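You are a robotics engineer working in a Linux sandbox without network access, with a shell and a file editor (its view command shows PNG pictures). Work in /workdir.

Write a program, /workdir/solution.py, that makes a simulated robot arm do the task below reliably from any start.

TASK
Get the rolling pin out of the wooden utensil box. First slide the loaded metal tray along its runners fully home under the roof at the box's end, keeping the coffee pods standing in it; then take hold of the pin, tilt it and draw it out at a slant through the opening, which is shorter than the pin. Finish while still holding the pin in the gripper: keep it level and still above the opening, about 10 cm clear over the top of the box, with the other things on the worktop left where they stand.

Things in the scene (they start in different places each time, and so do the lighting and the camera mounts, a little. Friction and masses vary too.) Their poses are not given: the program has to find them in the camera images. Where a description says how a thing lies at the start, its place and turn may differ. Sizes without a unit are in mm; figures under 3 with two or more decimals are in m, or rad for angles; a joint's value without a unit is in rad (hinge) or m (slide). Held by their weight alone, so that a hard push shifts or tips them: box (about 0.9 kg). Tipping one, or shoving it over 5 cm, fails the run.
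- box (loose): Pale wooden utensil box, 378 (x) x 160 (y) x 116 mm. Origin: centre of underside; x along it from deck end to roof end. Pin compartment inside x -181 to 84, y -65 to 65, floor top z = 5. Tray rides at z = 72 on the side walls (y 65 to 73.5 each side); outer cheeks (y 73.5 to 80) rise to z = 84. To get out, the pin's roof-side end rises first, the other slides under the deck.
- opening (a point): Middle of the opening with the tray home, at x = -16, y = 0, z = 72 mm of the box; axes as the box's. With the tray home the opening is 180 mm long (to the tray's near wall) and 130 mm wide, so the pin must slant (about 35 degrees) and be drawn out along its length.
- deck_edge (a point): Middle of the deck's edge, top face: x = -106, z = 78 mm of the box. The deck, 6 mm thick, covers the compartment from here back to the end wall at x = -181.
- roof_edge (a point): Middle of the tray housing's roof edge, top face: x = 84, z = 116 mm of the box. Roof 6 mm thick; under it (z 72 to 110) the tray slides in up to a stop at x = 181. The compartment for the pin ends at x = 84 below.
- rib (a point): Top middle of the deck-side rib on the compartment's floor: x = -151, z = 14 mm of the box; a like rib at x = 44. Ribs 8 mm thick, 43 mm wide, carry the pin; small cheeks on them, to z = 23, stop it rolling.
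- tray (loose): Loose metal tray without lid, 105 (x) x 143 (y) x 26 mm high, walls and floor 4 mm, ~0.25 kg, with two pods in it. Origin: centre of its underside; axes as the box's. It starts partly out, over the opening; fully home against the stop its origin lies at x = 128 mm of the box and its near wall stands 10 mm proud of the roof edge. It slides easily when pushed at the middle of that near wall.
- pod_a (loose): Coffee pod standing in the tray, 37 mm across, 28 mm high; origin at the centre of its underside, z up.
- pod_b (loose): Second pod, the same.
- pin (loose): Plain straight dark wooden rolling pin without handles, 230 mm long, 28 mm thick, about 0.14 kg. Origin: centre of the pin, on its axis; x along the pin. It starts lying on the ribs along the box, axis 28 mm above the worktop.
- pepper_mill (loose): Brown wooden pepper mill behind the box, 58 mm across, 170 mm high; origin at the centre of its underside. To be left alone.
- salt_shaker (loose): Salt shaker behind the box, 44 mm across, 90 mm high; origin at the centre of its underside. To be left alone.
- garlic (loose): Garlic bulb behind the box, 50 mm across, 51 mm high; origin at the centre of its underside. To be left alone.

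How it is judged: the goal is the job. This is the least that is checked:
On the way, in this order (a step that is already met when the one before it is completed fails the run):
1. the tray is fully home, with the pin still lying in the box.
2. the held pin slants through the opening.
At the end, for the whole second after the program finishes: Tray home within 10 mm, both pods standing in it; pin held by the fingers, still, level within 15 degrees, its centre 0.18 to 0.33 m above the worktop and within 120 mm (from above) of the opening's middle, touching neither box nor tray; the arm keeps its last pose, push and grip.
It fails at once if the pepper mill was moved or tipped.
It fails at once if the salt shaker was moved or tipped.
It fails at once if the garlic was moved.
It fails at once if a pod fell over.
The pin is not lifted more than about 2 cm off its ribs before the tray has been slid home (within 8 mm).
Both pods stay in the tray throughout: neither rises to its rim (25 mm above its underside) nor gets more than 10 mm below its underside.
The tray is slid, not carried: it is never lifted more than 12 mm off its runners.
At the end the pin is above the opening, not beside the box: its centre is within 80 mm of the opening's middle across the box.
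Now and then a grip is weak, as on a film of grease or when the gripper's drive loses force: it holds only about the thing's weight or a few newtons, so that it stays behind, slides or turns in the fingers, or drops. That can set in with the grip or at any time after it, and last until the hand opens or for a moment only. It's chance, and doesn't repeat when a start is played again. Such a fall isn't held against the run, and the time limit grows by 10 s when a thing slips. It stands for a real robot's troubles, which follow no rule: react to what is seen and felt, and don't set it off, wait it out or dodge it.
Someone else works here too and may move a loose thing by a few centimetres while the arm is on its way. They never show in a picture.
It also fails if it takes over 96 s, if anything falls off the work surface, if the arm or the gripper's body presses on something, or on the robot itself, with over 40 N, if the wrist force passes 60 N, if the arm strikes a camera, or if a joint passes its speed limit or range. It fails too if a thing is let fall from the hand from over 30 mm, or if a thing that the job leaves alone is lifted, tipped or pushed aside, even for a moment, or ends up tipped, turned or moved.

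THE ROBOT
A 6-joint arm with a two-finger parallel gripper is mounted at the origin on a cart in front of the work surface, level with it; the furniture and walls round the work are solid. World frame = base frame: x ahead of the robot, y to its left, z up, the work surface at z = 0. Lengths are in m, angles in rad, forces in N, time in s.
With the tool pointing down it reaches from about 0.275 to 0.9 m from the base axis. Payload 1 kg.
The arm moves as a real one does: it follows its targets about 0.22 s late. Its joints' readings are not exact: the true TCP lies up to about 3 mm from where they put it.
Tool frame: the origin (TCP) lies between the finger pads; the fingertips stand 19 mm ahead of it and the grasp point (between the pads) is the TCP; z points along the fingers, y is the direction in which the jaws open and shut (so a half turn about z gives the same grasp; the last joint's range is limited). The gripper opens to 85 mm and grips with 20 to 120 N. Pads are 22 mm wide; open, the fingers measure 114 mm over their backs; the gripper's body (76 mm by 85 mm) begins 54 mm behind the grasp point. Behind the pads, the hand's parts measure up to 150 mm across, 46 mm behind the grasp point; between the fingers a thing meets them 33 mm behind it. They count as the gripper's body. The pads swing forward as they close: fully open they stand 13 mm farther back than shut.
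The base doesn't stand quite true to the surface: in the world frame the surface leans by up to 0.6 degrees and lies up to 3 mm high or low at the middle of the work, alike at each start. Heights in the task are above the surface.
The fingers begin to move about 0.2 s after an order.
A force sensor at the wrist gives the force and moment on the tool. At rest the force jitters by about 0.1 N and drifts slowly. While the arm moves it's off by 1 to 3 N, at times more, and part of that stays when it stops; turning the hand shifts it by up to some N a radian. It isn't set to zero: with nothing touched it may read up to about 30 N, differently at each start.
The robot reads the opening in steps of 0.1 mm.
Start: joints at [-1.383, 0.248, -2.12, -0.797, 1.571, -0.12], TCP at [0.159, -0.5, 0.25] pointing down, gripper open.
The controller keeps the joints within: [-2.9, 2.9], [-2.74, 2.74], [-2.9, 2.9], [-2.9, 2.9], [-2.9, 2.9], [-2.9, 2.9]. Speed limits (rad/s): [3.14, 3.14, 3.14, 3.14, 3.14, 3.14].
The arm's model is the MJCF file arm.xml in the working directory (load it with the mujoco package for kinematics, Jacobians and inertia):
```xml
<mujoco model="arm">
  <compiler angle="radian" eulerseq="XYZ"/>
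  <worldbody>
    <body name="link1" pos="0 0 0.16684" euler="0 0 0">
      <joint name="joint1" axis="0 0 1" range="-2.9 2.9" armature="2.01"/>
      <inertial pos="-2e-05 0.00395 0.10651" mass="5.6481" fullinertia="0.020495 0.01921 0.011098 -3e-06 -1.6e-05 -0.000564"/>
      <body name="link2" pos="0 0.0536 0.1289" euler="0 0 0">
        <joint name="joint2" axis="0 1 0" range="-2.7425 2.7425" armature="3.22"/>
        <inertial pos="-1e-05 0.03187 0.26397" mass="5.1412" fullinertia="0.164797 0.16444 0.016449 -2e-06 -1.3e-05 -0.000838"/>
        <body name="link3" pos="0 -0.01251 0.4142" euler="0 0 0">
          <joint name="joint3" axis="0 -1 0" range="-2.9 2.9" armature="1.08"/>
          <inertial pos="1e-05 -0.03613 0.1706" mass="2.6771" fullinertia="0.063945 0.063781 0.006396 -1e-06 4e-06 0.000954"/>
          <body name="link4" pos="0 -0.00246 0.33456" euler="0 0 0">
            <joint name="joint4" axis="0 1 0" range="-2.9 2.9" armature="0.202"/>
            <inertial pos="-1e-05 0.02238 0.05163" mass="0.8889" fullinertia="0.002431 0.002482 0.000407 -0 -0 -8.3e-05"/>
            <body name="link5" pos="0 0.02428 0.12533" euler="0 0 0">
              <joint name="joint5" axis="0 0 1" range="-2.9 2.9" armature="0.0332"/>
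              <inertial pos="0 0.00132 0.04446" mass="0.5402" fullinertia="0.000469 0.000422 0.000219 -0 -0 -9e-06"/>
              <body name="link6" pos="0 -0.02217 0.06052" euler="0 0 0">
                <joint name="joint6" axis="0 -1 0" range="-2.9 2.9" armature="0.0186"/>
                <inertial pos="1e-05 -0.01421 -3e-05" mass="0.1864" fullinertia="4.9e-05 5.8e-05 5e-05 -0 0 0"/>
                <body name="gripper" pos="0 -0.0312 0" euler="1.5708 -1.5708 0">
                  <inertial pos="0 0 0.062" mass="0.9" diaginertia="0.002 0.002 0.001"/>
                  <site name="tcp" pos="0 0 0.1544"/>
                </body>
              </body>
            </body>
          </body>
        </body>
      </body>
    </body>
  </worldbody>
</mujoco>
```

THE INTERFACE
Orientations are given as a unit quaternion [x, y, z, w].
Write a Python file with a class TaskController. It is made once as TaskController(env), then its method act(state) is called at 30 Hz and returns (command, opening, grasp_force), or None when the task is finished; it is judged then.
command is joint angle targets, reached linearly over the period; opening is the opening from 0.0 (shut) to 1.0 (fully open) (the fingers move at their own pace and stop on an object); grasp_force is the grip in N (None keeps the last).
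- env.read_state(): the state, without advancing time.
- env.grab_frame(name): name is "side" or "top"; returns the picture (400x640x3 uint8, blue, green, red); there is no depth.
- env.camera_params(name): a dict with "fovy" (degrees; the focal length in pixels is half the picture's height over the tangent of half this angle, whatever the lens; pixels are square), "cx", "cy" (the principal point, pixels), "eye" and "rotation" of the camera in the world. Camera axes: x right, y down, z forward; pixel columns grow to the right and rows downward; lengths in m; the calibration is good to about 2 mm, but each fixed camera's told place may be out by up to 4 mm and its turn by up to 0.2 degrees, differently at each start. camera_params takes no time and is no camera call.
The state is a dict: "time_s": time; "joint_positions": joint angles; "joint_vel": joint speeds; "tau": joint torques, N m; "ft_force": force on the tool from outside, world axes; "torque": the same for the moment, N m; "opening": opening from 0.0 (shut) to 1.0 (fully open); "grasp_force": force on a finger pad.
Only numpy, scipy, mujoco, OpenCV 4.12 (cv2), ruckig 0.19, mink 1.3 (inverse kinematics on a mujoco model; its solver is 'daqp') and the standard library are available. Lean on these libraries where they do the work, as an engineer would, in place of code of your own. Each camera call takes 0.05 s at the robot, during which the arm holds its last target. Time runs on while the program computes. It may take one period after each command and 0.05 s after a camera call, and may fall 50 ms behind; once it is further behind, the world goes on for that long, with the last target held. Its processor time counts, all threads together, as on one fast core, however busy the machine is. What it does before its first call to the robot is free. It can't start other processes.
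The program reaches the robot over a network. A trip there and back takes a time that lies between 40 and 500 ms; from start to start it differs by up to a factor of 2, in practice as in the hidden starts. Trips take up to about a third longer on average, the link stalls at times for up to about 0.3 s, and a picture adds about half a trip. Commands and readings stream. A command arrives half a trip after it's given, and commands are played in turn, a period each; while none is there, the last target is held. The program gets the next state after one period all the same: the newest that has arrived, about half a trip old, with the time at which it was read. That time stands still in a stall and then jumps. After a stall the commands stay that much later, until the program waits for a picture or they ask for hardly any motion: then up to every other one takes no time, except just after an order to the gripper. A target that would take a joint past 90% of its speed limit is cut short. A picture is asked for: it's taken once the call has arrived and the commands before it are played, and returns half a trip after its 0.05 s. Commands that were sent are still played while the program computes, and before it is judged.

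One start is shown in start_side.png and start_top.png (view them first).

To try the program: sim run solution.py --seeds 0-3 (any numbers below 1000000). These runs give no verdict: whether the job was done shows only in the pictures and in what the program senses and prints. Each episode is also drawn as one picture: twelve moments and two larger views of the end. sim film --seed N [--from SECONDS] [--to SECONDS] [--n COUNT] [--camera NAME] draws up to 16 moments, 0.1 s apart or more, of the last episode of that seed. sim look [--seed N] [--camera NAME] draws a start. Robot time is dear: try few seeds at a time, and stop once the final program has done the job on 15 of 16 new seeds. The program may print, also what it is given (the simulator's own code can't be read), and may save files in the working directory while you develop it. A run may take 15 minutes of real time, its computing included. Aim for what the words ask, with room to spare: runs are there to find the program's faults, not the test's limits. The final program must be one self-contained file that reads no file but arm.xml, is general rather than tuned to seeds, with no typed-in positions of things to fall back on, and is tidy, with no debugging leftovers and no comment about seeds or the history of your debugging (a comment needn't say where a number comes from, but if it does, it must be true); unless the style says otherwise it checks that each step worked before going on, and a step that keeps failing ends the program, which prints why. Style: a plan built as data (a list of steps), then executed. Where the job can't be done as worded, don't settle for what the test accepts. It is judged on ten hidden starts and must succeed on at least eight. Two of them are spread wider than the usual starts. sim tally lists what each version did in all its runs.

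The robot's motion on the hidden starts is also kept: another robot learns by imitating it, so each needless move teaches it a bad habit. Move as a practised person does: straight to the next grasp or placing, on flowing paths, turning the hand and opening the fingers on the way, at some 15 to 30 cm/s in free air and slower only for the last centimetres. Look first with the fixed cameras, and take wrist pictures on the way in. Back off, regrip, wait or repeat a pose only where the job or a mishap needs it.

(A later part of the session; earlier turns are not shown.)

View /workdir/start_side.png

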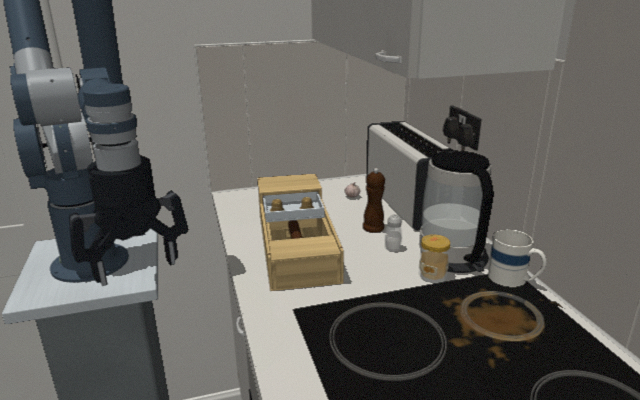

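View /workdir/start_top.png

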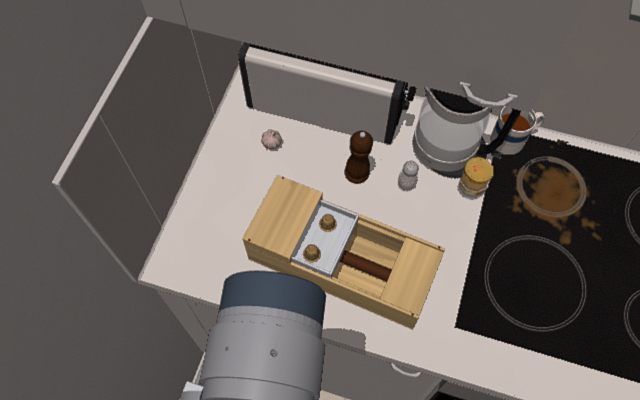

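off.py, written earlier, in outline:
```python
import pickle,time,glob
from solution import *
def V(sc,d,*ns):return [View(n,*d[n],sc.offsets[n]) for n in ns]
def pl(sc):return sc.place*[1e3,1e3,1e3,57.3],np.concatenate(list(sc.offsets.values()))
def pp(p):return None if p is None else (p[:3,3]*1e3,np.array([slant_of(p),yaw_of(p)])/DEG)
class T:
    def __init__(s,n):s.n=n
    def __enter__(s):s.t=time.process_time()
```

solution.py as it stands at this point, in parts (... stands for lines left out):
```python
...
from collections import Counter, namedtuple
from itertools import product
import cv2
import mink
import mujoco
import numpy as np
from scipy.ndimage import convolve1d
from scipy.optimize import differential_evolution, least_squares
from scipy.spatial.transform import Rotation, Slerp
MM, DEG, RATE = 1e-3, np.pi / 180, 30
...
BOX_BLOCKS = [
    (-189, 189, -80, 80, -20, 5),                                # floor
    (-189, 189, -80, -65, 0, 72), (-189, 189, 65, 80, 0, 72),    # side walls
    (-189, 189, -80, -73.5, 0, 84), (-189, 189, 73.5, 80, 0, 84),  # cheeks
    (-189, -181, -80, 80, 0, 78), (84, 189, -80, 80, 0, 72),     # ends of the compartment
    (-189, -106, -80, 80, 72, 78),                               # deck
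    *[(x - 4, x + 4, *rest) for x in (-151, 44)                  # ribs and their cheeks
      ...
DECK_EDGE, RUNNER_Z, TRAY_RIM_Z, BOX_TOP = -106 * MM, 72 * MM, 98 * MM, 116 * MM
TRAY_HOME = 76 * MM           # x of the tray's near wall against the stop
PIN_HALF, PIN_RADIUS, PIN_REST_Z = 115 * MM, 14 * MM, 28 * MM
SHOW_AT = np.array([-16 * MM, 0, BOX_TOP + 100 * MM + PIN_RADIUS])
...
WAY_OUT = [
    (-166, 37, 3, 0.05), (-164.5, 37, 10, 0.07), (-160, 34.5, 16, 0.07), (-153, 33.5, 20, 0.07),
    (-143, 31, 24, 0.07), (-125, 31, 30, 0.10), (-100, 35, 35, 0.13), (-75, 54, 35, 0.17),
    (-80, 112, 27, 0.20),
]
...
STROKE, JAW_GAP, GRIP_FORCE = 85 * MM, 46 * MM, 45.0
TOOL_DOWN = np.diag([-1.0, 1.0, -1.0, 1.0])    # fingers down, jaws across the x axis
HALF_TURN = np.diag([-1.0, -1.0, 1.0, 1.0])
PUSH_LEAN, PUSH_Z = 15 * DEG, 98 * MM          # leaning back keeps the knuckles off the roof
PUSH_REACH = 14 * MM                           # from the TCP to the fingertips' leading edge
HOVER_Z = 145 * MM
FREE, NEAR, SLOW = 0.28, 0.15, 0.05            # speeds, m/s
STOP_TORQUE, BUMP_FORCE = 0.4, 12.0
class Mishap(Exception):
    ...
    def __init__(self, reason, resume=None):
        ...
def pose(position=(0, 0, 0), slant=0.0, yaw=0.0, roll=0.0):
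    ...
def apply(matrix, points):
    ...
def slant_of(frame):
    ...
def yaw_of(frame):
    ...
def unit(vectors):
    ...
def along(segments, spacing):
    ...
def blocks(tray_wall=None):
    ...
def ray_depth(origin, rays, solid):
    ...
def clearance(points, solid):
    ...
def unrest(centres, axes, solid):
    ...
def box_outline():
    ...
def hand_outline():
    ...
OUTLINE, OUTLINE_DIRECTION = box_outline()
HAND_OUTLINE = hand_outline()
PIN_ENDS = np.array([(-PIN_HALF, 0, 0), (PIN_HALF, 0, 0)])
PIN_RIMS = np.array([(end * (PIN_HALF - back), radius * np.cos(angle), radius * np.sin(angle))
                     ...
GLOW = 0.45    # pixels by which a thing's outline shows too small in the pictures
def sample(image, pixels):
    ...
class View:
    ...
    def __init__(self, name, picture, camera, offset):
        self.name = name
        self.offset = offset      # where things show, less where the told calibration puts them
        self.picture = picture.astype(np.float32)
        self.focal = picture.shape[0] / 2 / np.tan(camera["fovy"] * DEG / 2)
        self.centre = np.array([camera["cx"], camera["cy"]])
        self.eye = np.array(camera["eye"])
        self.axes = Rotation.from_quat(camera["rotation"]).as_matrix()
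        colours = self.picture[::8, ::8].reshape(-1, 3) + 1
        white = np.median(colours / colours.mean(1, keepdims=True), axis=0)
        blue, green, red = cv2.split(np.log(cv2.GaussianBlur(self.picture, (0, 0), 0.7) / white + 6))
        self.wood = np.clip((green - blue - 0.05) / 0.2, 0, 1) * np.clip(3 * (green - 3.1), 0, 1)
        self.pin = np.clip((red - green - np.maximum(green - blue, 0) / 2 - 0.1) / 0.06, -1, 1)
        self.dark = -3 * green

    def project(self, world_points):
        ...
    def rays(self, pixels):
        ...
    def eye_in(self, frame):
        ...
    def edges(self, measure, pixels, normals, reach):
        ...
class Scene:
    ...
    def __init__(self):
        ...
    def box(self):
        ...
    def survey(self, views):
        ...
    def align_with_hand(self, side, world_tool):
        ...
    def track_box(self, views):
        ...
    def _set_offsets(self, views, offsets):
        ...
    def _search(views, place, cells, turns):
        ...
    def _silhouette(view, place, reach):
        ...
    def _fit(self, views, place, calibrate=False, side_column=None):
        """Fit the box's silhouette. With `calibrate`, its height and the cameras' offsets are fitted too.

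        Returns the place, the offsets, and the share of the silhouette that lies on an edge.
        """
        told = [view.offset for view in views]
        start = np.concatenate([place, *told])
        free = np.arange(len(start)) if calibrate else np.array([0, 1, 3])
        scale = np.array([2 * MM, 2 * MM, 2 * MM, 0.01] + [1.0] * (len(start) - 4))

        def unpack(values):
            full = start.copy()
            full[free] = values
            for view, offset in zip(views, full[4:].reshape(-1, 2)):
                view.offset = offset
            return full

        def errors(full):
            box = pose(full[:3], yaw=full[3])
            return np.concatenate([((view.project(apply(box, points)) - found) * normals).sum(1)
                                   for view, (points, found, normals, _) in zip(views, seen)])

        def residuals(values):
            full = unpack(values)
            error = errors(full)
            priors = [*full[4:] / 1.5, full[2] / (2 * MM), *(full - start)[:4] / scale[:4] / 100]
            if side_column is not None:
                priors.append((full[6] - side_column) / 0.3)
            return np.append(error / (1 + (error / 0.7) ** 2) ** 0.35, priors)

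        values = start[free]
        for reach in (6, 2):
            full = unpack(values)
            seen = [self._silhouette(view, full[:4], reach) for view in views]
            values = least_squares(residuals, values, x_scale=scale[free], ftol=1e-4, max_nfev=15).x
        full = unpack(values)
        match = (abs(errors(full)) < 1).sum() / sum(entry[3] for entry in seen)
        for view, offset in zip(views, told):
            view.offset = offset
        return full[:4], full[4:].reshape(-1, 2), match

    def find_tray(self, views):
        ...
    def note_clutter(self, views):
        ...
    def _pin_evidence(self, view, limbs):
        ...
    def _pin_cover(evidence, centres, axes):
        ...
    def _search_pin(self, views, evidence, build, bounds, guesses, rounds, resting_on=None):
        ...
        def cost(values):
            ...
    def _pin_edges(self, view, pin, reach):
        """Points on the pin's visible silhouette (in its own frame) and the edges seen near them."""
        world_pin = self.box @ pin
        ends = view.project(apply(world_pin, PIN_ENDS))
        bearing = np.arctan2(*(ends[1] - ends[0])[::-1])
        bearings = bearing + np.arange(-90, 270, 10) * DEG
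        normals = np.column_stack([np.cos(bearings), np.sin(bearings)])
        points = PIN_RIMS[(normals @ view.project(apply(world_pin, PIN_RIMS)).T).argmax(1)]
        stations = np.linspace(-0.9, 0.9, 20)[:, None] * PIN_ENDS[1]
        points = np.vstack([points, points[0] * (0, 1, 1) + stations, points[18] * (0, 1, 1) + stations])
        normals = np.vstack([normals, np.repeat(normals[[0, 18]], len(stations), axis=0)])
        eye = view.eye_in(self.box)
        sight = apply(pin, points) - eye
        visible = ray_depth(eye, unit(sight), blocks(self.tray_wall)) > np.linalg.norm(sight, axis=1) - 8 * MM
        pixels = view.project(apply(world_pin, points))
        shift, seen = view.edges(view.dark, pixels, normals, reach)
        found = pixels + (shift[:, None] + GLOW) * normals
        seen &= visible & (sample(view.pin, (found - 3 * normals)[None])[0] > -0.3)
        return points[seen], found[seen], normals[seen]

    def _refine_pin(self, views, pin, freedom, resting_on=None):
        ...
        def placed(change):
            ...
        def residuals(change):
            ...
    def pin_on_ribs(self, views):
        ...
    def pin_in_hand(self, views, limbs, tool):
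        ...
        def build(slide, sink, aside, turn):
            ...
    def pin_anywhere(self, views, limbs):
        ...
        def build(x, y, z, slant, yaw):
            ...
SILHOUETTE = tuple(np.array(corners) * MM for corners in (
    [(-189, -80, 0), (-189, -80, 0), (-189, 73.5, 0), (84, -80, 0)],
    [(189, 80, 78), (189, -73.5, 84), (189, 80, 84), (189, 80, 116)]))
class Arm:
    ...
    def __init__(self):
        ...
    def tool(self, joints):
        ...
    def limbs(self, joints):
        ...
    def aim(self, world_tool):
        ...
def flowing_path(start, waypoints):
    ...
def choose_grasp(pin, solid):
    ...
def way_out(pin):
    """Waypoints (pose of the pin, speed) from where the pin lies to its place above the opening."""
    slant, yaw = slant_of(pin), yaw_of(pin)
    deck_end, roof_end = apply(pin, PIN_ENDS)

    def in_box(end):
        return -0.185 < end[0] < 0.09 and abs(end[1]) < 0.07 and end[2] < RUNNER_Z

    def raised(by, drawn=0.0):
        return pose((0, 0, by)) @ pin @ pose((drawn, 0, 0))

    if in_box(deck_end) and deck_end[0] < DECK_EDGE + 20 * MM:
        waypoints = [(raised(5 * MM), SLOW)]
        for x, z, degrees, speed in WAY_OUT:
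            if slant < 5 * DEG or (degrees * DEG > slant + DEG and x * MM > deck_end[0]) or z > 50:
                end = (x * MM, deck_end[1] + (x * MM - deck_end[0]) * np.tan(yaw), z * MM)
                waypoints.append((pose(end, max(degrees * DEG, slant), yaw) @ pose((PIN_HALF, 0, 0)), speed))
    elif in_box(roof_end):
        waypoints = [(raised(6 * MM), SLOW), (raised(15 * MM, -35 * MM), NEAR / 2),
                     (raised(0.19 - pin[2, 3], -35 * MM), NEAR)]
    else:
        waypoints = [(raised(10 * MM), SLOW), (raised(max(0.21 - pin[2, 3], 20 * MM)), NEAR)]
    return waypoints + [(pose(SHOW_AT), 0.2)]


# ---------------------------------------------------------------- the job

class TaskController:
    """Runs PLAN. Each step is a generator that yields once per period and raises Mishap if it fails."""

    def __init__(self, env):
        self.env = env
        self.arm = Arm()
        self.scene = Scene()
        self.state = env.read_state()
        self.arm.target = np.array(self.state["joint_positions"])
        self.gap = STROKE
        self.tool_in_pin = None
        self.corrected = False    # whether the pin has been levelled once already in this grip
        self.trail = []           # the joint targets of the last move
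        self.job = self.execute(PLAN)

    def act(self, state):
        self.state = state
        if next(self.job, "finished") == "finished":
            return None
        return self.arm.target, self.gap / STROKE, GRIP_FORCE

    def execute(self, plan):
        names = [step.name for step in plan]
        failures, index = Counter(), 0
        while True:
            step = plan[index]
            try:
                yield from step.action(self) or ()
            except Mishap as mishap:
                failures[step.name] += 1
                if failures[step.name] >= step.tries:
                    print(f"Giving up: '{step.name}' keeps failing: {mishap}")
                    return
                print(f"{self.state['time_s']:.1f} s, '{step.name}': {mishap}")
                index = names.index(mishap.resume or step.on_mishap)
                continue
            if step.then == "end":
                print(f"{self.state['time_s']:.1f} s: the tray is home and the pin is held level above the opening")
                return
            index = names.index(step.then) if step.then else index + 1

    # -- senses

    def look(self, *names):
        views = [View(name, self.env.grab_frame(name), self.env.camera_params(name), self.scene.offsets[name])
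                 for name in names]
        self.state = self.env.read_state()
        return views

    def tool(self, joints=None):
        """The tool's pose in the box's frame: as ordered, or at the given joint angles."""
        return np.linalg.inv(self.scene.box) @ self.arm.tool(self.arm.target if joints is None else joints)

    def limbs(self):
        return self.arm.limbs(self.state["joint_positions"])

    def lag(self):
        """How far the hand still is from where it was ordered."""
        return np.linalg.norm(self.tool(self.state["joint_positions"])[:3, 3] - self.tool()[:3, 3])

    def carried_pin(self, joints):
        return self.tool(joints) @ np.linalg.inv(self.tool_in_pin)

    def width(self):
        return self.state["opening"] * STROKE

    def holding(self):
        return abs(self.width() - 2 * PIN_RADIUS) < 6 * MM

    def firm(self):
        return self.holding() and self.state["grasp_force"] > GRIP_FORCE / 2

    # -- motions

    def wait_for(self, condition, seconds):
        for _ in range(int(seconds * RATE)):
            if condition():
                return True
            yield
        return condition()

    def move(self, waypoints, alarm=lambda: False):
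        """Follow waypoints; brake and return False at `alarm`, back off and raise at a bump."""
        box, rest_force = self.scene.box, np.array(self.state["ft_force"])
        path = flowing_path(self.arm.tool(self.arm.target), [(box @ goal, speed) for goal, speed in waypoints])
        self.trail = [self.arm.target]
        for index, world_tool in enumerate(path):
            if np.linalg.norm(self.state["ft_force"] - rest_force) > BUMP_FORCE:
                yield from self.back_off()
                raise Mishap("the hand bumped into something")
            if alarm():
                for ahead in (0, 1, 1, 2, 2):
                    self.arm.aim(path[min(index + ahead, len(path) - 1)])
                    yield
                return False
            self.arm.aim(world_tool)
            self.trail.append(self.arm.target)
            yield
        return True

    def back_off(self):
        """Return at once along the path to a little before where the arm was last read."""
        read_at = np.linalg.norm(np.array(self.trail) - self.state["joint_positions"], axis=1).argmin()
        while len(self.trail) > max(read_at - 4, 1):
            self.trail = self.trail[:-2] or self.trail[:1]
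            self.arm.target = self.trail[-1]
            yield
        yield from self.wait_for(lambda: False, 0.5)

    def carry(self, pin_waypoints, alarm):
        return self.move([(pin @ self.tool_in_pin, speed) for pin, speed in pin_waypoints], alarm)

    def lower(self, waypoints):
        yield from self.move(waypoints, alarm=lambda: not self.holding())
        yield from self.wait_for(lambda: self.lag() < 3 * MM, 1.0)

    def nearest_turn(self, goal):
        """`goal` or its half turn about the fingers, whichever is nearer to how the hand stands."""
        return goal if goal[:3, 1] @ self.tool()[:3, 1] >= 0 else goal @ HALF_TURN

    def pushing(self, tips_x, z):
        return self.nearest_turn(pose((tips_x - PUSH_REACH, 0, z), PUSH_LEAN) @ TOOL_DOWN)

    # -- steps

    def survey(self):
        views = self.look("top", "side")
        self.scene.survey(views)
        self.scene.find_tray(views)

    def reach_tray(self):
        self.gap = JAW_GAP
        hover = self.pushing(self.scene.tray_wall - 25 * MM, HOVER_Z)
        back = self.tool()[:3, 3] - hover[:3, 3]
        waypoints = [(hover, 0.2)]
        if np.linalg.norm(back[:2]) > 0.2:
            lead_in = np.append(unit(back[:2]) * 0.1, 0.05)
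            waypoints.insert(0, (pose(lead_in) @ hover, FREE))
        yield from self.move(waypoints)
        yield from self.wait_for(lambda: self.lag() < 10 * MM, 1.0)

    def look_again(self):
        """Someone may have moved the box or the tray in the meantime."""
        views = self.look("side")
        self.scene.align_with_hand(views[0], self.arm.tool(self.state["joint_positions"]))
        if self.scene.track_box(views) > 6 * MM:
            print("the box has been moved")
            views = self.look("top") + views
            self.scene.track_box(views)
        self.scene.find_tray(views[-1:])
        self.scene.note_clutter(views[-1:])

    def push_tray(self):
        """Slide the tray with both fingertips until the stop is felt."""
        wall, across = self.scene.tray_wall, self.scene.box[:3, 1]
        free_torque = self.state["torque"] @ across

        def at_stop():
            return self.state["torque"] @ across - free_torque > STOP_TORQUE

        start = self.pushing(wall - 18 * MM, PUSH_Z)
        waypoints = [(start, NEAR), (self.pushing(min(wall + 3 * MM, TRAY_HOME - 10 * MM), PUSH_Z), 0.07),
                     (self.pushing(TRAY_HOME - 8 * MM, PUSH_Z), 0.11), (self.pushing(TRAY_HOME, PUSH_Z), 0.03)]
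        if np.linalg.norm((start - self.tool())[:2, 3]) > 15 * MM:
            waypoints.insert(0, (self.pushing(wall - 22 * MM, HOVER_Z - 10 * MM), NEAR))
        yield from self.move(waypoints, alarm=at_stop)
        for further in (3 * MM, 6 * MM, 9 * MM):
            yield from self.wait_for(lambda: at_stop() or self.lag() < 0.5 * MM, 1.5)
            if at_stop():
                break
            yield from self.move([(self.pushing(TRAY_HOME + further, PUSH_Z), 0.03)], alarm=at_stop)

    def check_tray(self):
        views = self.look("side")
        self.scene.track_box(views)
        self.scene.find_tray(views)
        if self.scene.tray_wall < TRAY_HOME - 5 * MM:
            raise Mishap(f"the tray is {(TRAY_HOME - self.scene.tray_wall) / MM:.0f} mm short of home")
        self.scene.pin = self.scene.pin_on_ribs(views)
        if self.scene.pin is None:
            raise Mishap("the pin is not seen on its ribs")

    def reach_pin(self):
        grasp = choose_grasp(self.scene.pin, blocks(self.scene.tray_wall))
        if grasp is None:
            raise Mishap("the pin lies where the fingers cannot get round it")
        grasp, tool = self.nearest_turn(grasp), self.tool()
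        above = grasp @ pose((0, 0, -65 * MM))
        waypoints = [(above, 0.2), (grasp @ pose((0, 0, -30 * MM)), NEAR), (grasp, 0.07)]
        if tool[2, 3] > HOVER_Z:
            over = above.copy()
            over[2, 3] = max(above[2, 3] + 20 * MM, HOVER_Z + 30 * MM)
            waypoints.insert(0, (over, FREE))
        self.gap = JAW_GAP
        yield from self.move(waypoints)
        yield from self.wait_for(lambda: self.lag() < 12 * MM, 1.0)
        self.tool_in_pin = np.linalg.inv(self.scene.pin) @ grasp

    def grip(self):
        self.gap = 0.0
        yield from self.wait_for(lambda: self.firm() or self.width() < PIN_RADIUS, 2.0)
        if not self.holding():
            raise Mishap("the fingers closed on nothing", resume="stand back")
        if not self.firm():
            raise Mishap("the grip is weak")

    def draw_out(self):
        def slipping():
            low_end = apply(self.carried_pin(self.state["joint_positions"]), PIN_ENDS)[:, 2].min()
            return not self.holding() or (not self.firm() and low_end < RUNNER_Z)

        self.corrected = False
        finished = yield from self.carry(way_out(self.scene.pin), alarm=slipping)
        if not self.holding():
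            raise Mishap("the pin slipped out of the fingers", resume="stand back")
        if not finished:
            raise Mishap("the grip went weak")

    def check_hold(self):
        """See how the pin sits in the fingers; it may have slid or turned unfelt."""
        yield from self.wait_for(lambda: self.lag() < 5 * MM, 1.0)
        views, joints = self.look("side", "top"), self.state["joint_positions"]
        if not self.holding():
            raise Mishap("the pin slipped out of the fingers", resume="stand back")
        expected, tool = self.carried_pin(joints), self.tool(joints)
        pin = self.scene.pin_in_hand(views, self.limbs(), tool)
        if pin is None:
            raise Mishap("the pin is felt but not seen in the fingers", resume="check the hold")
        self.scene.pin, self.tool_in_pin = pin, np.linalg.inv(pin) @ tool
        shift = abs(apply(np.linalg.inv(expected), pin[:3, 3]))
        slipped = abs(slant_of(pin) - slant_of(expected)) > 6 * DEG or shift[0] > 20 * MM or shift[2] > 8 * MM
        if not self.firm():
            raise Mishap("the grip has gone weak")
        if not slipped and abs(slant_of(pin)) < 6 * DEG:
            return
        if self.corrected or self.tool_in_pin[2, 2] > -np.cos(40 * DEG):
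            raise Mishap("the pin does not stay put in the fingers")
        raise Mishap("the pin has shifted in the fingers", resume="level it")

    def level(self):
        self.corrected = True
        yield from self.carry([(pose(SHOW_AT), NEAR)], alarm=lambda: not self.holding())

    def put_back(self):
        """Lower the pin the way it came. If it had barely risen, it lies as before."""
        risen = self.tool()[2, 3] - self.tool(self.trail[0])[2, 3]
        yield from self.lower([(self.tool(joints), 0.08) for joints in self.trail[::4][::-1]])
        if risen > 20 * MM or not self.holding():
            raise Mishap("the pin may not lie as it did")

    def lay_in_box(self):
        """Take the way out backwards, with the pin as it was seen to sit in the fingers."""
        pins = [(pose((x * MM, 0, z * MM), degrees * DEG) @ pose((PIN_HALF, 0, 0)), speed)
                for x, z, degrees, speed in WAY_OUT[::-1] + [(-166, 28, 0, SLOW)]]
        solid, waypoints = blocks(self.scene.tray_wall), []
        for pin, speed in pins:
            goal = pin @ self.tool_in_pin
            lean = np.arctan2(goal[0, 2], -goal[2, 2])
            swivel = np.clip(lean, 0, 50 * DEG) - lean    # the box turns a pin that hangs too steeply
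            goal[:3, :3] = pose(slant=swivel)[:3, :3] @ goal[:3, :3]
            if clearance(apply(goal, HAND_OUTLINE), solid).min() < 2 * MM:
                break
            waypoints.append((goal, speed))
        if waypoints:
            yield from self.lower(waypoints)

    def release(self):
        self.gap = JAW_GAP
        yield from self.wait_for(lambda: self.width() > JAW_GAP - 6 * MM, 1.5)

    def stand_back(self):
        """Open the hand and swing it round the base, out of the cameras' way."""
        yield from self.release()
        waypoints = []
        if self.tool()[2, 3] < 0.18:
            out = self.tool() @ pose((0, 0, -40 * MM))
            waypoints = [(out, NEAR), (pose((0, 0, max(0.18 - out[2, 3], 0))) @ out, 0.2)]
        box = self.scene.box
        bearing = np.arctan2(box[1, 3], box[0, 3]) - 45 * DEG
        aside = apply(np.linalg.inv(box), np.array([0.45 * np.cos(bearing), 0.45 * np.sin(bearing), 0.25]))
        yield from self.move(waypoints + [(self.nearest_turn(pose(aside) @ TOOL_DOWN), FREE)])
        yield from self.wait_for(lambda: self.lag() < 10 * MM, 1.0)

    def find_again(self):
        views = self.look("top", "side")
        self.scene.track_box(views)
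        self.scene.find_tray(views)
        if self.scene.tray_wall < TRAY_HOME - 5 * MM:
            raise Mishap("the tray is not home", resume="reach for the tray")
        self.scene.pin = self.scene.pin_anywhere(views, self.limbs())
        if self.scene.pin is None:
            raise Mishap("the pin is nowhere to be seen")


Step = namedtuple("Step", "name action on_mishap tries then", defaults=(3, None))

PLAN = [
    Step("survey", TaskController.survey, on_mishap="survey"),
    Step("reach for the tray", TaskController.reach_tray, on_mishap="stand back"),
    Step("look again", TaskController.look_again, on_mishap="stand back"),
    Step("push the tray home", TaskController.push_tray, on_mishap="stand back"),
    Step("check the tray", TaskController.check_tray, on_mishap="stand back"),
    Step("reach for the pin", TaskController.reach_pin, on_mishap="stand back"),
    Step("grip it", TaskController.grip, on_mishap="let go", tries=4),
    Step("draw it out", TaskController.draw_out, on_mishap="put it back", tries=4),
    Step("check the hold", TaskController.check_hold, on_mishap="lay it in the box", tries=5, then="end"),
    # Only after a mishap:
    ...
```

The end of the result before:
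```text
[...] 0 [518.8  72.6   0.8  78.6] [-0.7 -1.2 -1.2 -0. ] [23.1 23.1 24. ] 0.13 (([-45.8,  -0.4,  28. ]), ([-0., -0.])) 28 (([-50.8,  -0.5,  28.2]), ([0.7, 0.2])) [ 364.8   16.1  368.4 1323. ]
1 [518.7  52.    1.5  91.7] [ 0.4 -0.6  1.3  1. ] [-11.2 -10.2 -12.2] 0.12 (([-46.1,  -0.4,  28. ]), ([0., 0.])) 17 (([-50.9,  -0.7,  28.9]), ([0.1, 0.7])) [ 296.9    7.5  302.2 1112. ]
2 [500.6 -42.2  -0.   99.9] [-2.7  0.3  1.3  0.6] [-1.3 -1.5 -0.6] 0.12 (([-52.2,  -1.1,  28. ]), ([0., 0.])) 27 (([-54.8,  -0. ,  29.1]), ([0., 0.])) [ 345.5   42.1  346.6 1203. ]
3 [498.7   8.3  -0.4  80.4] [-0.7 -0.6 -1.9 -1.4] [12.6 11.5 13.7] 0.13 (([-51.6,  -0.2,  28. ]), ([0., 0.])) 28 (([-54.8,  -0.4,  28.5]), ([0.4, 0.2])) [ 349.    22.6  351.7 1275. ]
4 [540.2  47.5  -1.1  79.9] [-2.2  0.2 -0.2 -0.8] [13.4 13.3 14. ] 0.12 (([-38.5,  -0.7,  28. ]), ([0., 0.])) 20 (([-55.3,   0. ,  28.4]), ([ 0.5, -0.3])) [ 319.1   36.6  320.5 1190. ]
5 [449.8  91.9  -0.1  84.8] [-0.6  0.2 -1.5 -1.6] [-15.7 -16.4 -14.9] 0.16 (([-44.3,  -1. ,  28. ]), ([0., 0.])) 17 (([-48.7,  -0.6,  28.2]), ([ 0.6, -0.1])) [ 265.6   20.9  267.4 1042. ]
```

```bash
cd /workdir; export OMP_NUM_THREADS=1 OPENBLAS_NUM_THREADS=1; cat > hz.py <<'E'
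from off import *
rows=[]
for n in('r39656','r08045','r51933','r57581'):
    S,log=pickle.load(open(f'data/{n}.pkl','rb'));sc=Scene();sc.survey(V(sc,S[0],'top','side'));r=[]
    for j in(2,-1):
        v=V(sc,S[j],'side')[0];r+=[v.picture.astype('u1')[60:300,180:420],cv2.applyColorMap(((v.pin+1)*127).astype('u1'),cv2.COLORMAP_TURBO)[60:300,180:420],cv2.applyColorMap((v.wood*255).astype('u1'),cv2.COLORMAP_TURBO)[60:300,180:420]]
    rows.append(np.hstack(r))
    v=V(sc,S[2],'side')[0];c=v.project(apply(sc.box,np.array([.06,0,.035]))).astype(int);print(n);print(v.picture[c[1]-6:c[1]+8,c[0]].T.astype(int));print(v.pin[c[1]-6:c[1]+8,c[0]])
cv2.imwrite('pics/c.png',np.vstack(rows))
E
python3 hz.py
```

View /workdir/pics/c.png

```text
r39656
[[ 86  86  85  72  66  65  63  56  60  67  68  65  67  65]
 [112 112 114  90  82  75  75  69  75  84  85  81  82  83]
 [134 136 137 109  94  90  88  82  88 103 104 103 106 103]]
[-1.  -1.  -1.  -0.9 -0.9 -0.7 -0.7 -0.9 -0.8 -0.4 -0.2  0.1  0.1 -0.2]
r08045
[[ 84  88  87  91  93  65  49  46  43  44  48  45  44  50]
 [114 119 119 124 123  88  62  58  51  54  56  58  55  56]
 [135 142 139 147 142 104  74  71  66  66  69  70  68  69]]
[-1.  -1.  -1.  -1.  -1.  -1.  -1.  -0.3  0.1 -0.3 -0.2 -0.3 -0.3 -0.1]
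r51933
[[ 70  72  62  46  45  37  41  39  39  41  34  39  37  41]
 [101 102  86  66  54  47  48  48  45  48  45  48  46  48]
 [121 120 108  88  70  58  61  61  61  61  56  59  58  63]]
[-1.  -1.  -1.  -0.   0.5  0.1  0.3  0.6  0.9  0.6 -0.2 -0.5 -0.2  0.1]
r57581
[[54 53 55 51 33 23 16 17 23 14 16 13 16 23]
 [74 74 75 72 49 35 29 29 32 25 23 24 27 32]
 [92 88 90 88 67 51 45 48 48 44 41 46 48 51]]
[-1.  -1.  -1.  -1.  -0.5  0.7  1.   1.   1.   1.   1.   1.   1.   1. ]
```

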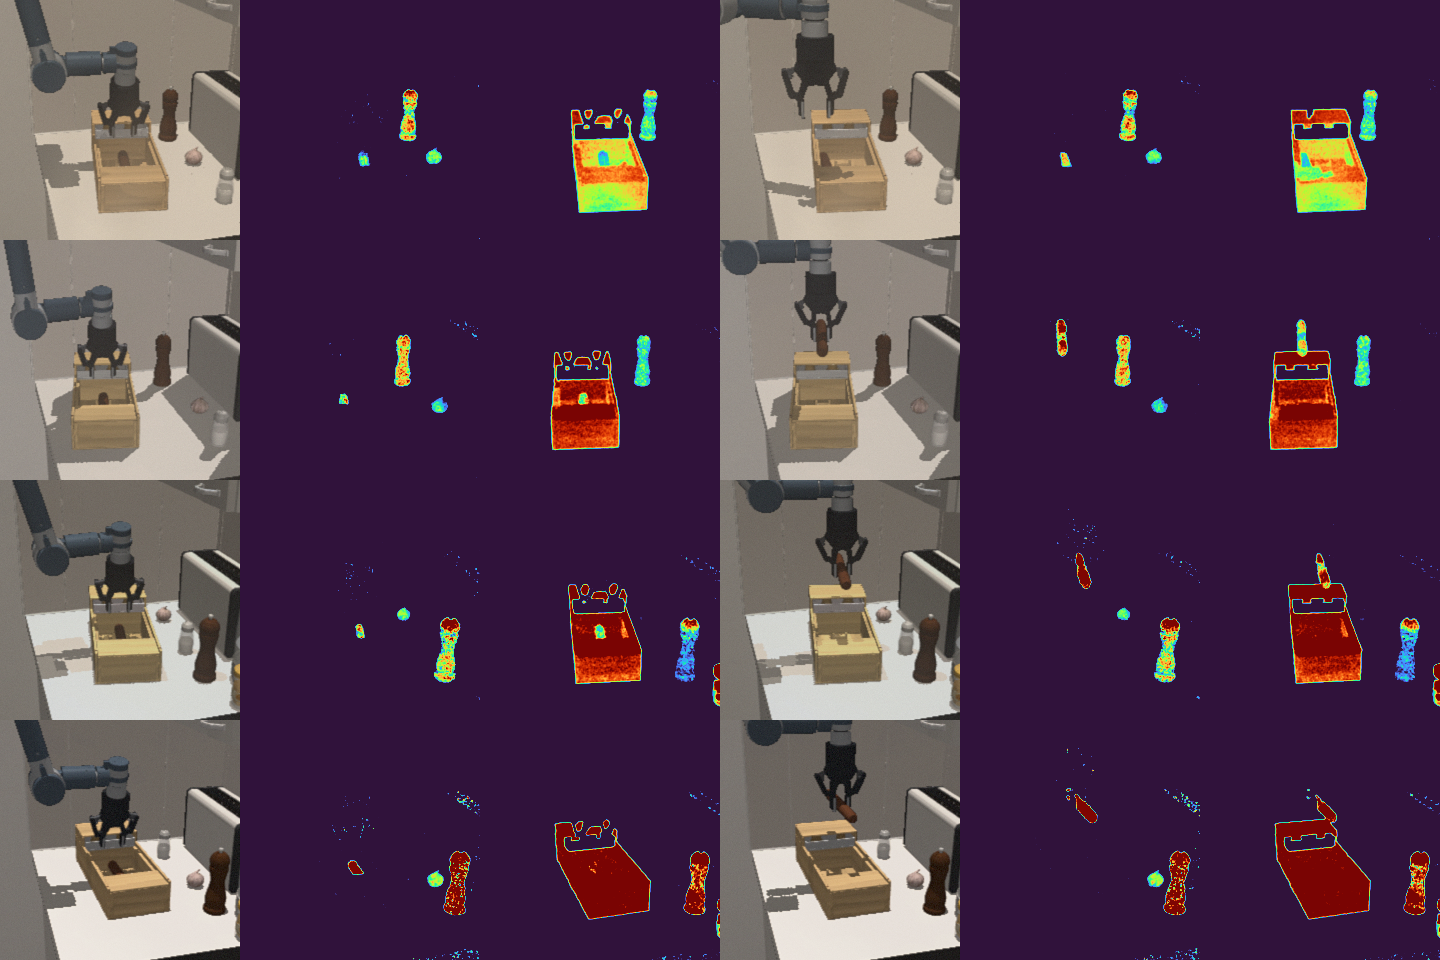

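```bash
cd /workdir; export OMP_NUM_THREADS=1 OPENBLAS_NUM_THREADS=1; python3 - <<'E'
s=open('solution.py').read()
s=s.replace('''        blue, green, red = cv2.split(np.log(cv2.GaussianBlur(self.picture, (0, 0), 0.7) / white + 6))
''','''        balanced = cv2.GaussianBlur(self.picture, (0, 0), 0.7) / white
        # Glare lays a veil over the picture; it shows in how bright the darkest things nearby are.
        darkest = cv2.blur(cv2.erode(balanced[::4, ::4, 1], np.ones((37, 37))), (19, 19))
        veil = cv2.resize(np.clip(darkest - 22, 0, 70), picture.shape[1::-1])
        blue, green, red = cv2.split(np.log(np.maximum(balanced - veil[..., None], 0) + 6))
''').replace("self.dark = -3 * green","self.dark = -2.5 * green")
s=s.replace("found - 3 * normals)[None])[0] > -0.3","found - 3 * normals)[None])[0] > -0.6")
open('solution.py','w').write(s)
E
python3 hz.py >/dev/null; python3 - <<'E'
from off import *
import glob
rng=np.random.default_rng(0)
def haze(d,a):
    d=dict(d)
    for n in('top','side'):
        if n in d:
            y,x=np.mgrid[:400,:640];g=a*np.exp(-((x-300)**2+(y-220)**2)/2/130**2)[...,None];im=d[n][0]
            d[n]=(np.clip(im*(1-g)+g*np.array([205,215,225]),0,255).astype('u1'),d[n][1])
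    return d
for f in sorted(glob.glob('data/r*.pkl')):
  S,log=pickle.load(open(f,'rb'))
  for a in(0,.25):
    try:
        H=[haze(d,a) for d in S];sc=Scene();v=V(sc,H[0],'top','side');sc.survey(v);sc.find_tray(v);t0=sc.tray_wall
        v=V(sc,H[1],'side');sc.align_with_hand(v[0],arm.tool(S[1]['st']['joint_positions']));sc.track_box(v);sc.find_tray(v);sc.note_clutter(v);t1=sc.tray_wall;good=sc.place.copy();err=[]
        m=sc._fit(v,sc.place)[2]
        for k in range(4):
            th=rng.uniform(0,6.3);sc.place=good+np.r_[rng.uniform(.01,.06)*np.array([np.cos(th),np.sin(th)]),0,rng.uniform(-.2,.2)];sc.track_box(v);err.append(np.linalg.norm(sc.place-good)*1e3)
        sc.place=good;v=V(sc,H[2],'side');sc.track_box(v);sc.find_tray(v);p=sc.pin_on_ribs(v);n=sc.debug
        q=S[-1]['st']['joint_positions'];h=sc.pin_in_hand(V(sc,H[-1],'side','top'),arm.limbs(q),np.linalg.inv(sc.box)@arm.tool(q)) if S[-1]['step']=='check the hold' else None
        print(f[5:11],a,pl(sc)[0],'%.2f'%m,np.array([t0,t1,sc.tray_wall])*1e3,np.array(err),None if p is None else p[:2,3]*1e3,n,None if h is None else np.r_[pp(h)])
    except Mishap as e:print(f,a,e)
E
```

View /workdir/pics/c.png

```text
r08045 0 [468.9  54.4   1.1  79.4] 0.88 [-9.6 -9.5 76.3] [4.4 0.4 0.3 0.5] [-55.1  -0.3] 26 [-16.4   2.1 225.9   1.2  -0.7]
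r08045 0.25 [468.9  54.6   1.1  79.4] 0.84 [-9.6 -9.8 76.1] [0.1 0.8 4.9 0.2] [-54.9  -0.4] 26 [-16.3   2.  225.8   1.2  -0.7]
r08781 0 [482.4  11.4   0.4  96.4] 0.85 [29.  29.4 79.1] [0.1 0.1 1.9 0.3] [-42.4  -0.4] 30 [-14.4  -0.7 229.1  -0.5  -0.5]
r08781 0.25 [482.5  12.3   0.3  96.5] 0.84 [28.2 28.8 78.7] [0.2 5.9 3.5 0.2] [-42.5  -0.3] 30 [-15.1  -0.5 229.4  -0.5  -0.5]
r19569 0 [517.4  26.4   2.1  84.3] 0.80 [-12.7 -10.7  78.5] [0.2 0.2 0.2 0.3] [-44.1  -0.8] 28 [-12.8   0.3 229.6  -0.2  -0.2]
r19569 0.25 [517.4  26.5   2.   84.3] 0.79 [-12.9 -10.7  78.6] [0.1 0.3 0.6 1.4] [-43.9  -0.9] 28 [-12.9   0.2 229.6  -0.2  -0.2]
r36032 0 [522.1 104.7   1.5  86.9] 0.83 [33.4 35.2 77.7] [0.1 0.  0.1 0. ] [-42.6  -0.8] 28 [-17.3  -0.3 231.1   0.4   0.1]
r36032 0.25 [522.2 104.8   1.4  86.9] 0.84 [33.3 35.2 77.6] [0.1 0.5 0.1 0.1] [-42.4  -0.9] 28 [-17.1  -0.6 230.6   0.2   0. ]
r39656 0 [517.1  11.9   2.5  82. ] 0.81 [ 8.3 10.7 77.8] [0.9 1.7 0.4 0.1] [-42.   -1.2] 29 None
r39656 0.25 [517.2  11.9   2.4  81.9] 0.67 [ 8.2 10.1 77.8] [3.3 0.1 0.  0.2] [-42.5  -0.9] 22 None
r44808 0 [446.  -16.3   1.3  82.6] 0.85 [ 0.4  0.6 76.3] [0.3 0.1 0.  0.2] [-52.   -0.2] 28 [-15.8  -0.4 226.5   1.2  -0. ]
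r44808 0.25 [446.  -16.2   1.3  82.6] 0.83 [ 0.6  0.7 76.5] [8.1 0.1 0.1 0.2] [-51.8  -0.3] 28 [-15.6  -0.4 226.5   1.1  -0. ]
r51933 0 [540.5  45.8  -0.9  80.3] 0.77 [13.3 15.6 80.5] [0.3 1.9 0.8 4.7] [-40.5  -1.2] 28 [-13.    0.1 228.6  -0.3  -0.3]
r51933 0.25 [540.8  46.7  -0.9  80.3] 0.75 [13.3 15.6 81.2] [1.5 0.4 0.7 0.4] [-40.   -1.1] 27 [-13.1   0.  228.7  -0.3  -0.3]
r55416 0 [445.9  24.2   1.5  83.8] 0.82 [-1.7 -0.7 77.5] [0.1 0.2 0.2 0.1] [-50.   -1.1] 27 [-12.9   0.6 229.5  -0.2   0. ]
r55416 0.25 [445.9  24.6   1.1  83.8] 0.81 [-1.8 -0.8 77.5] [ 0.4 12.   0.1  0.2] [-49.8  -1.2] 27 [-13.3   0.5 229.7  -0.2   0. ]
r57581 0 [519.1  51.7   1.4  91.6] 0.81 [-11.2 -11.6  77.1] [0.1 0.5 0.  1.1] [-47.3  -0.1] 29 [-10.   -1.6 226.9  -1.3  -0.6]
r57581 0.25 [519.1  51.9   1.2  91.6] 0.81 [-11.3 -11.8  77.1] [0.2 0.4 2.9 0. ] [-47.1  -0.1] 29 [-10.1  -1.7 226.9  -1.4  -0.6]
r64950 0 [448.4  92.   -0.3  85.1] 0.80 [-15.7 -14.   77.2] [0.3 0.5 0.5 2.5] [-43.4  -0.9] 28 [-13.9   0.8 230.4  -0.   -0.3]
r64950 0.25 [448.5  92.3  -0.3  85. ] 0.78 [-16.3 -14.5  77. ] [1.7 0.3 0.5 0.2] [-43.3  -0.8] 28 [-13.9   0.8 230.2  -0.1  -0.3]
```

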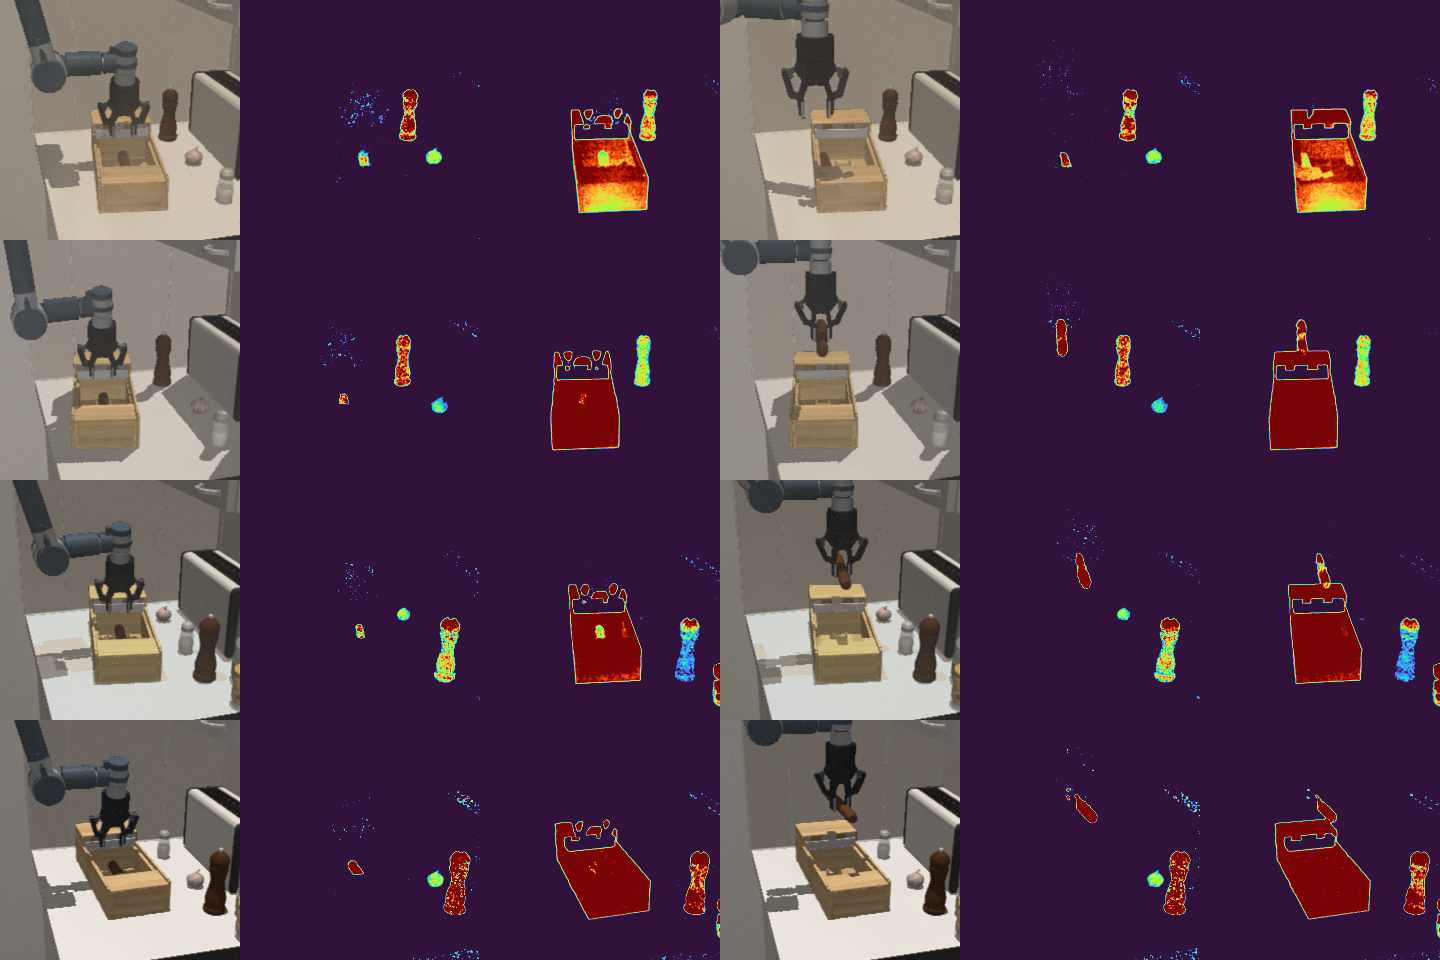

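```bash
cd /workdir; python3 - <<'E'
s=open('solution.py').read()
s=s.replace("for reach in (6, 2):\n            full","for reach in (6, 3, 2):\n            full")
a=s.index("        def at_stop():");b=s.index("    def check_tray")
s=s[:a]+'''        def at_stop():
            tips_x = self.tool(self.state["joint_positions"])[0, 3] + PUSH_REACH
            return tips_x > TRAY_HOME - 15 * MM and self.state["torque"] @ across - free_torque > STOP_TORQUE

        start = self.pushing(wall - 18 * MM, PUSH_Z)
        waypoints = [(start, NEAR), (self.pushing(min(wall + 3 * MM, TRAY_HOME - 10 * MM), PUSH_Z), 0.08),
                     (self.pushing(TRAY_HOME - 6 * MM, PUSH_Z), 0.12),
                     (self.pushing(TRAY_HOME + 3 * MM, PUSH_Z), 0.035)]
        if np.linalg.norm((start - self.tool())[:2, 3]) > 15 * MM:
            waypoints.insert(0, (self.pushing(wall - 22 * MM, HOVER_Z - 10 * MM), NEAR))
        yield from self.move(waypoints, alarm=at_stop)
        yield from self.wait_for(lambda: at_stop() or self.lag() < MM, 1.5)
        if not at_stop():
            yield from self.move([(self.pushing(TRAY_HOME + 8 * MM, PUSH_Z), 0.035)], alarm=at_stop)
            yield from self.wait_for(lambda: at_stop() or self.lag() < MM, 1.5)

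'''+s[b:]
open('solution.py','w').write(s)
E
mk(){ (cat solution.py wrap.txt; echo "DROP=lambda s:$2; DROP_TICKS=$3; DROP_GAP=$4") > $1.py; }
mk d1 0.075 15 31; mk d2 0.10 15 31; mk d3 0.135 15 31
cat solution.py wrap.txt > d4.py; cat >> d4.py <<'E'
_W=TaskController
class TaskController(_W):
    def fake(s):
        if s.draws==1 and s.gap==0 and (s.tool()[2,3]>.2 or getattr(s,'weak',0)): s.weak=1; s.state=dict(s.state,grasp_force=8.)
    def firm(s):
        s.fake(); return super().firm()
E
cat solution.py wrap.txt > d5.py; cat >> d5.py <<'E'
_wo=way_out
def way_out(pin):
    w=_wo(pin); w[-1]=(pose(SHOW_AT,22*DEG),.2); return w
E
sim run d1.py --seeds 10; sim run d2.py --seeds 14; sim run d3.py --seeds 15; sim run d4.py --seeds 16;  sim run d5.py --seeds 17
```

```text
seed 10: ran (27.42 s, 0.35 s of it while the program computed)
  peaks (forces smoothed over 0.04 s; joint_speed as a share of its limit): {'wrist_N': 6.22, 'joint_speed': 0.34}
  printed:
    r60743
    0.9 survey | box [516.7   9.8   2.5  81.8] tray 8.3 pin None tcp [-552.1  282.1  243.9] 
    4.6 look again | box [516.3   9.3   2.4  81.9] tray 10.4 pin None tcp [-30.4  -0.1 145.2] [-0.3 -0.7 -0.6 -0.7]
    7.3 check the tray | box [516.8  11.3   2.4  81.9] tray 78.4 pin [-42.1  -1.   28.   -0.   -0. ] tcp [62.6  0.1 97.9] 
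    9.8 grip it | box [516.8  11.3   2.4  81.9] tray 78.4 pin [-42.1  -1.   28.   -0.   -0. ] tcp [-42.1  -1.1  30.4] 
    11.8 s, 'draw it out': the grip went weak
    12.9 s, 'put it back': the pin may not lie as it did
    17.5 find things again | box [517.   12.6   2.4  81.9] tray 77.2 pin [-33.3   3.1  28.5   0.9  -1.2] tcp [-347.7  144.1  247.7] 
    21.4 grip it | box [517.   12.6   2.4  81.9] tray 77.2 pin [-33.3   3.1  28.5   0.9  -1.2] tcp [-32.8   2.7  30.9] 
    25.9 check the hold | box [517.   12.6   2.4  81.9] tray 77.2 pin [-13.6  -0.3 224.4   1.7   0.2] tcp [-15.5   0.  231.9] 
    25.9 s: the tray is home and the pin is held level above the opening
seed 10 drawn, picture: /workdir/pics/film_20_10.png
1 run
seed 14: ran (29.37 s, 0.52 s of it while the program computed)
  peaks (forces smoothed over 0.04 s; joint_speed as a share of its limit): {'wrist_N': 20.09, 'joint_speed': 0.33}
  printed:
    r35909
    0.8 survey | box [451.6  72.3   1.7  98.2] tray 15.9 pin None tcp [-520.6  371.5  244.7] 
    4.5 look again | box [455.2  70.2   1.7  98.2] tray 16.9 pin None tcp [-20.8   3.4 145.2] [-2.3  0.2 -0.5  1.4]
    6.8 check the tray | box [455.1  71.2   1.7  98.2] tray 78.7 pin [-49.5  -0.6  28.   -0.   -0. ] tcp [61.9 -0.2 98.1] 
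    9.2 grip it | box [455.1  71.2   1.7  98.2] tray 78.7 pin [-49.5  -0.6  28.   -0.   -0. ] tcp [-49.5  -0.6  30.3] 
    11.4 s, 'draw it out': the grip went weak
    12.5 s, 'put it back': the pin may not lie as it did
    16.4 find things again | box [455.2  71.9   1.7  98.1] tray 76.3 pin [-33.5   0.7  26.9   1.9  -0.7] tcp [-320.9  138.   248.3] 
    20.0 grip it | box [455.2  71.9   1.7  98.1] tray 76.3 pin [-33.5   0.7  26.9   1.9  -0.7] tcp [-33.7   0.5  29.2] 
    20.8 s, 'draw it out': the grip went weak
    23.7 grip it | box [455.2  71.9   1.7  98.1] tray 76.3 pin [-33.5   0.7  26.9   1.9  -0.7] tcp [-33.3   0.5  29. ] 
    27.9 check the hold | box [455.2  71.9   1.7  98.1] tray 76.3 pin [-13.7  -1.5 225.8   0.5  -0. ] tcp [-16.    0.1 231.9] 
    27.9 s: the tray is home and the pin is held level above the opening
seed 14 drawn, picture: /workdir/pics/film_21_14.png
1 run
seed 15: ran (26.24 s, 0.51 s of it while the program computed)
  peaks (forces smoothed over 0.04 s; joint_speed as a share of its limit): {'wrist_N': 4.56, 'joint_speed': 0.34}
  printed:
    r35290
    0.8 survey | box [466.  -23.8   1.   79.4] tray 11.9 pin None tcp [-521.1  215.2  245.3] 
    4.3 look again | box [466.6 -24.6   1.   79.4] tray 12.8 pin None tcp [-26.8   0.8 145.2] [-1.2  0.   0.1  0.6]
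    7.0 check the tray | box [467.2 -22.3   1.   79.5] tray 76.3 pin [-56.3  -0.1  28.   -0.   -0. ] tcp [62.5  0.3 97.8] 
    9.4 grip it | box [467.2 -22.3   1.   79.5] tray 76.3 pin [-56.3  -0.1  28.   -0.   -0. ] tcp [-56.3  -0.3  30.4] 
    12.0 s, 'draw it out': the grip went weak
    13.1 s, 'put it back': the pin may not lie as it did
    16.8 find things again | box [467.6 -21.1   1.   79.4] tray 76.3 pin [-33.1   0.5  26.6   2.1  -0.3] tcp [-336.8  105.   249. ] 
    20.4 grip it | box [467.6 -21.1   1.   79.4] tray 76.3 pin [-33.1   0.5  26.6   2.1  -0.3] tcp [-33.3   0.3  29. ] 
    24.7 check the hold | box [467.6 -21.1   1.   79.4] tray 76.3 pin [-14.   -0.6 227.3   0.6  -0.3] tcp [-16.   0. 232.] 
    24.7 s: the tray is home and the pin is held level above the opening
seed 15 drawn, picture: /workdir/pics/film_22_15.png
1 run
seed 16: ran (37.18 s, 0.28 s of it while the program computed)
  peaks (forces smoothed over 0.04 s; joint_speed as a share of its limit): {'wrist_N': 6.41, 'joint_speed': 0.33}
  printed:
    r49140
    1.0 survey | box [469.1  37.    1.3  86.3] tray 14.9 pin None tcp [-552.1  275.8  245. ] 
    4.9 look again | box [469.3  36.4   1.3  86.5] tray 15.7 pin None tcp [-23.6   0.3 145.1] [-0.7 -0.2  0.5  0.1]
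    8.6 check the tray | box [469.8  38.5   1.3  86.5] tray 79.0 pin [-43.5  -1.   28.   -0.   -0. ] tcp [67.6  0.3 97.9] 
    11.2 grip it | box [469.8  38.5   1.3  86.5] tray 79.0 pin [-43.5  -1.   28.   -0.   -0. ] tcp [-43.5  -1.2  30.3] 
    13.7 s, 'draw it out': the grip went weak
    17.6 s, 'put it back': the pin may not lie as it did
    22.4 find things again | box [470.   40.1   1.3  86.4] tray 76.7 pin [-40.9  -0.8  28.3  -0.4   0.2] tcp [-338.5  105.9  248.7] 
    27.4 grip it | box [470.   40.1   1.3  86.4] tray 76.7 pin [-40.9  -0.8  28.3  -0.4   0.2] tcp [-40.9  -1.1  30.6] 
    27.4 s, 'grip it': the grip is weak
    30.1 grip it | box [470.   40.1   1.3  86.4] tray 76.7 pin [-40.9  -0.8  28.3  -0.4   0.2] tcp [-40.9  -0.7  30. ] 
    30.1 s, 'grip it': the grip is weak
    32.8 grip it | box [470.   40.1   1.3  86.4] tray 76.7 pin [-40.9  -0.8  28.3  -0.4   0.2] tcp [-40.9  -0.7  30. ] 
    32.8 s, 'grip it': the grip is weak
    35.5 grip it | box [470.   40.1   1.3  86.4] tray 76.7 pin [-40.9  -0.8  28.3  -0.4   0.2] tcp [-40.9  -0.6  29.9] 
    Giving up: 'grip it' keeps failing: the grip is weak
seed 16 drawn, picture: /workdir/pics/film_23_16.png
1 run
seed 17: ran (16.68 s, 0.15 s of it while the program computed)
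  peaks (forces smoothed over 0.04 s; joint_speed as a share of its limit): {'wrist_N': 4.31, 'joint_speed': 0.25}
  printed:
    r38739
    0.6 survey | box [493.4  -8.    1.4  86.8] tray -3.9 pin None tcp [-505.9  307.6  244.9] 
    3.9 look again | box [497.3 -10.1   1.3  86.7] tray -5.1 pin None tcp [-41.5   4.2 145.5] [-3.  -0.  -0.8  0.9]
    7.4 check the tray | box [497.3  -9.5   1.3  86.7] tray 79.3 pin [-42.1  -1.3  28.   -0.   -0. ] tcp [68.9  0.  97.8] 
    9.8 grip it | box [497.3  -9.5   1.3  86.7] tray 79.3 pin [-42.1  -1.3  28.   -0.   -0. ] tcp [-42.1  -1.6  30.5] 
    13.6 check the hold | box [497.3  -9.5   1.3  86.7] tray 79.3 pin [-13.2   1.6 233.8  23.    0.5] tcp [-16.7   0.1 231.8] 
    13.6 s, 'check the hold': the pin has shifted in the fingers
    15.2 check the hold | box [497.3  -9.5   1.3  86.7] tray 79.3 pin [-16.4  -2.8 227.1   0.   -0.5] tcp [-20.2  -1.7 229.8] 
    15.2 s: the tray is home and the pin is held level above the opening
seed 17 drawn, picture: /workdir/pics/film_24_17.png
1 run
```

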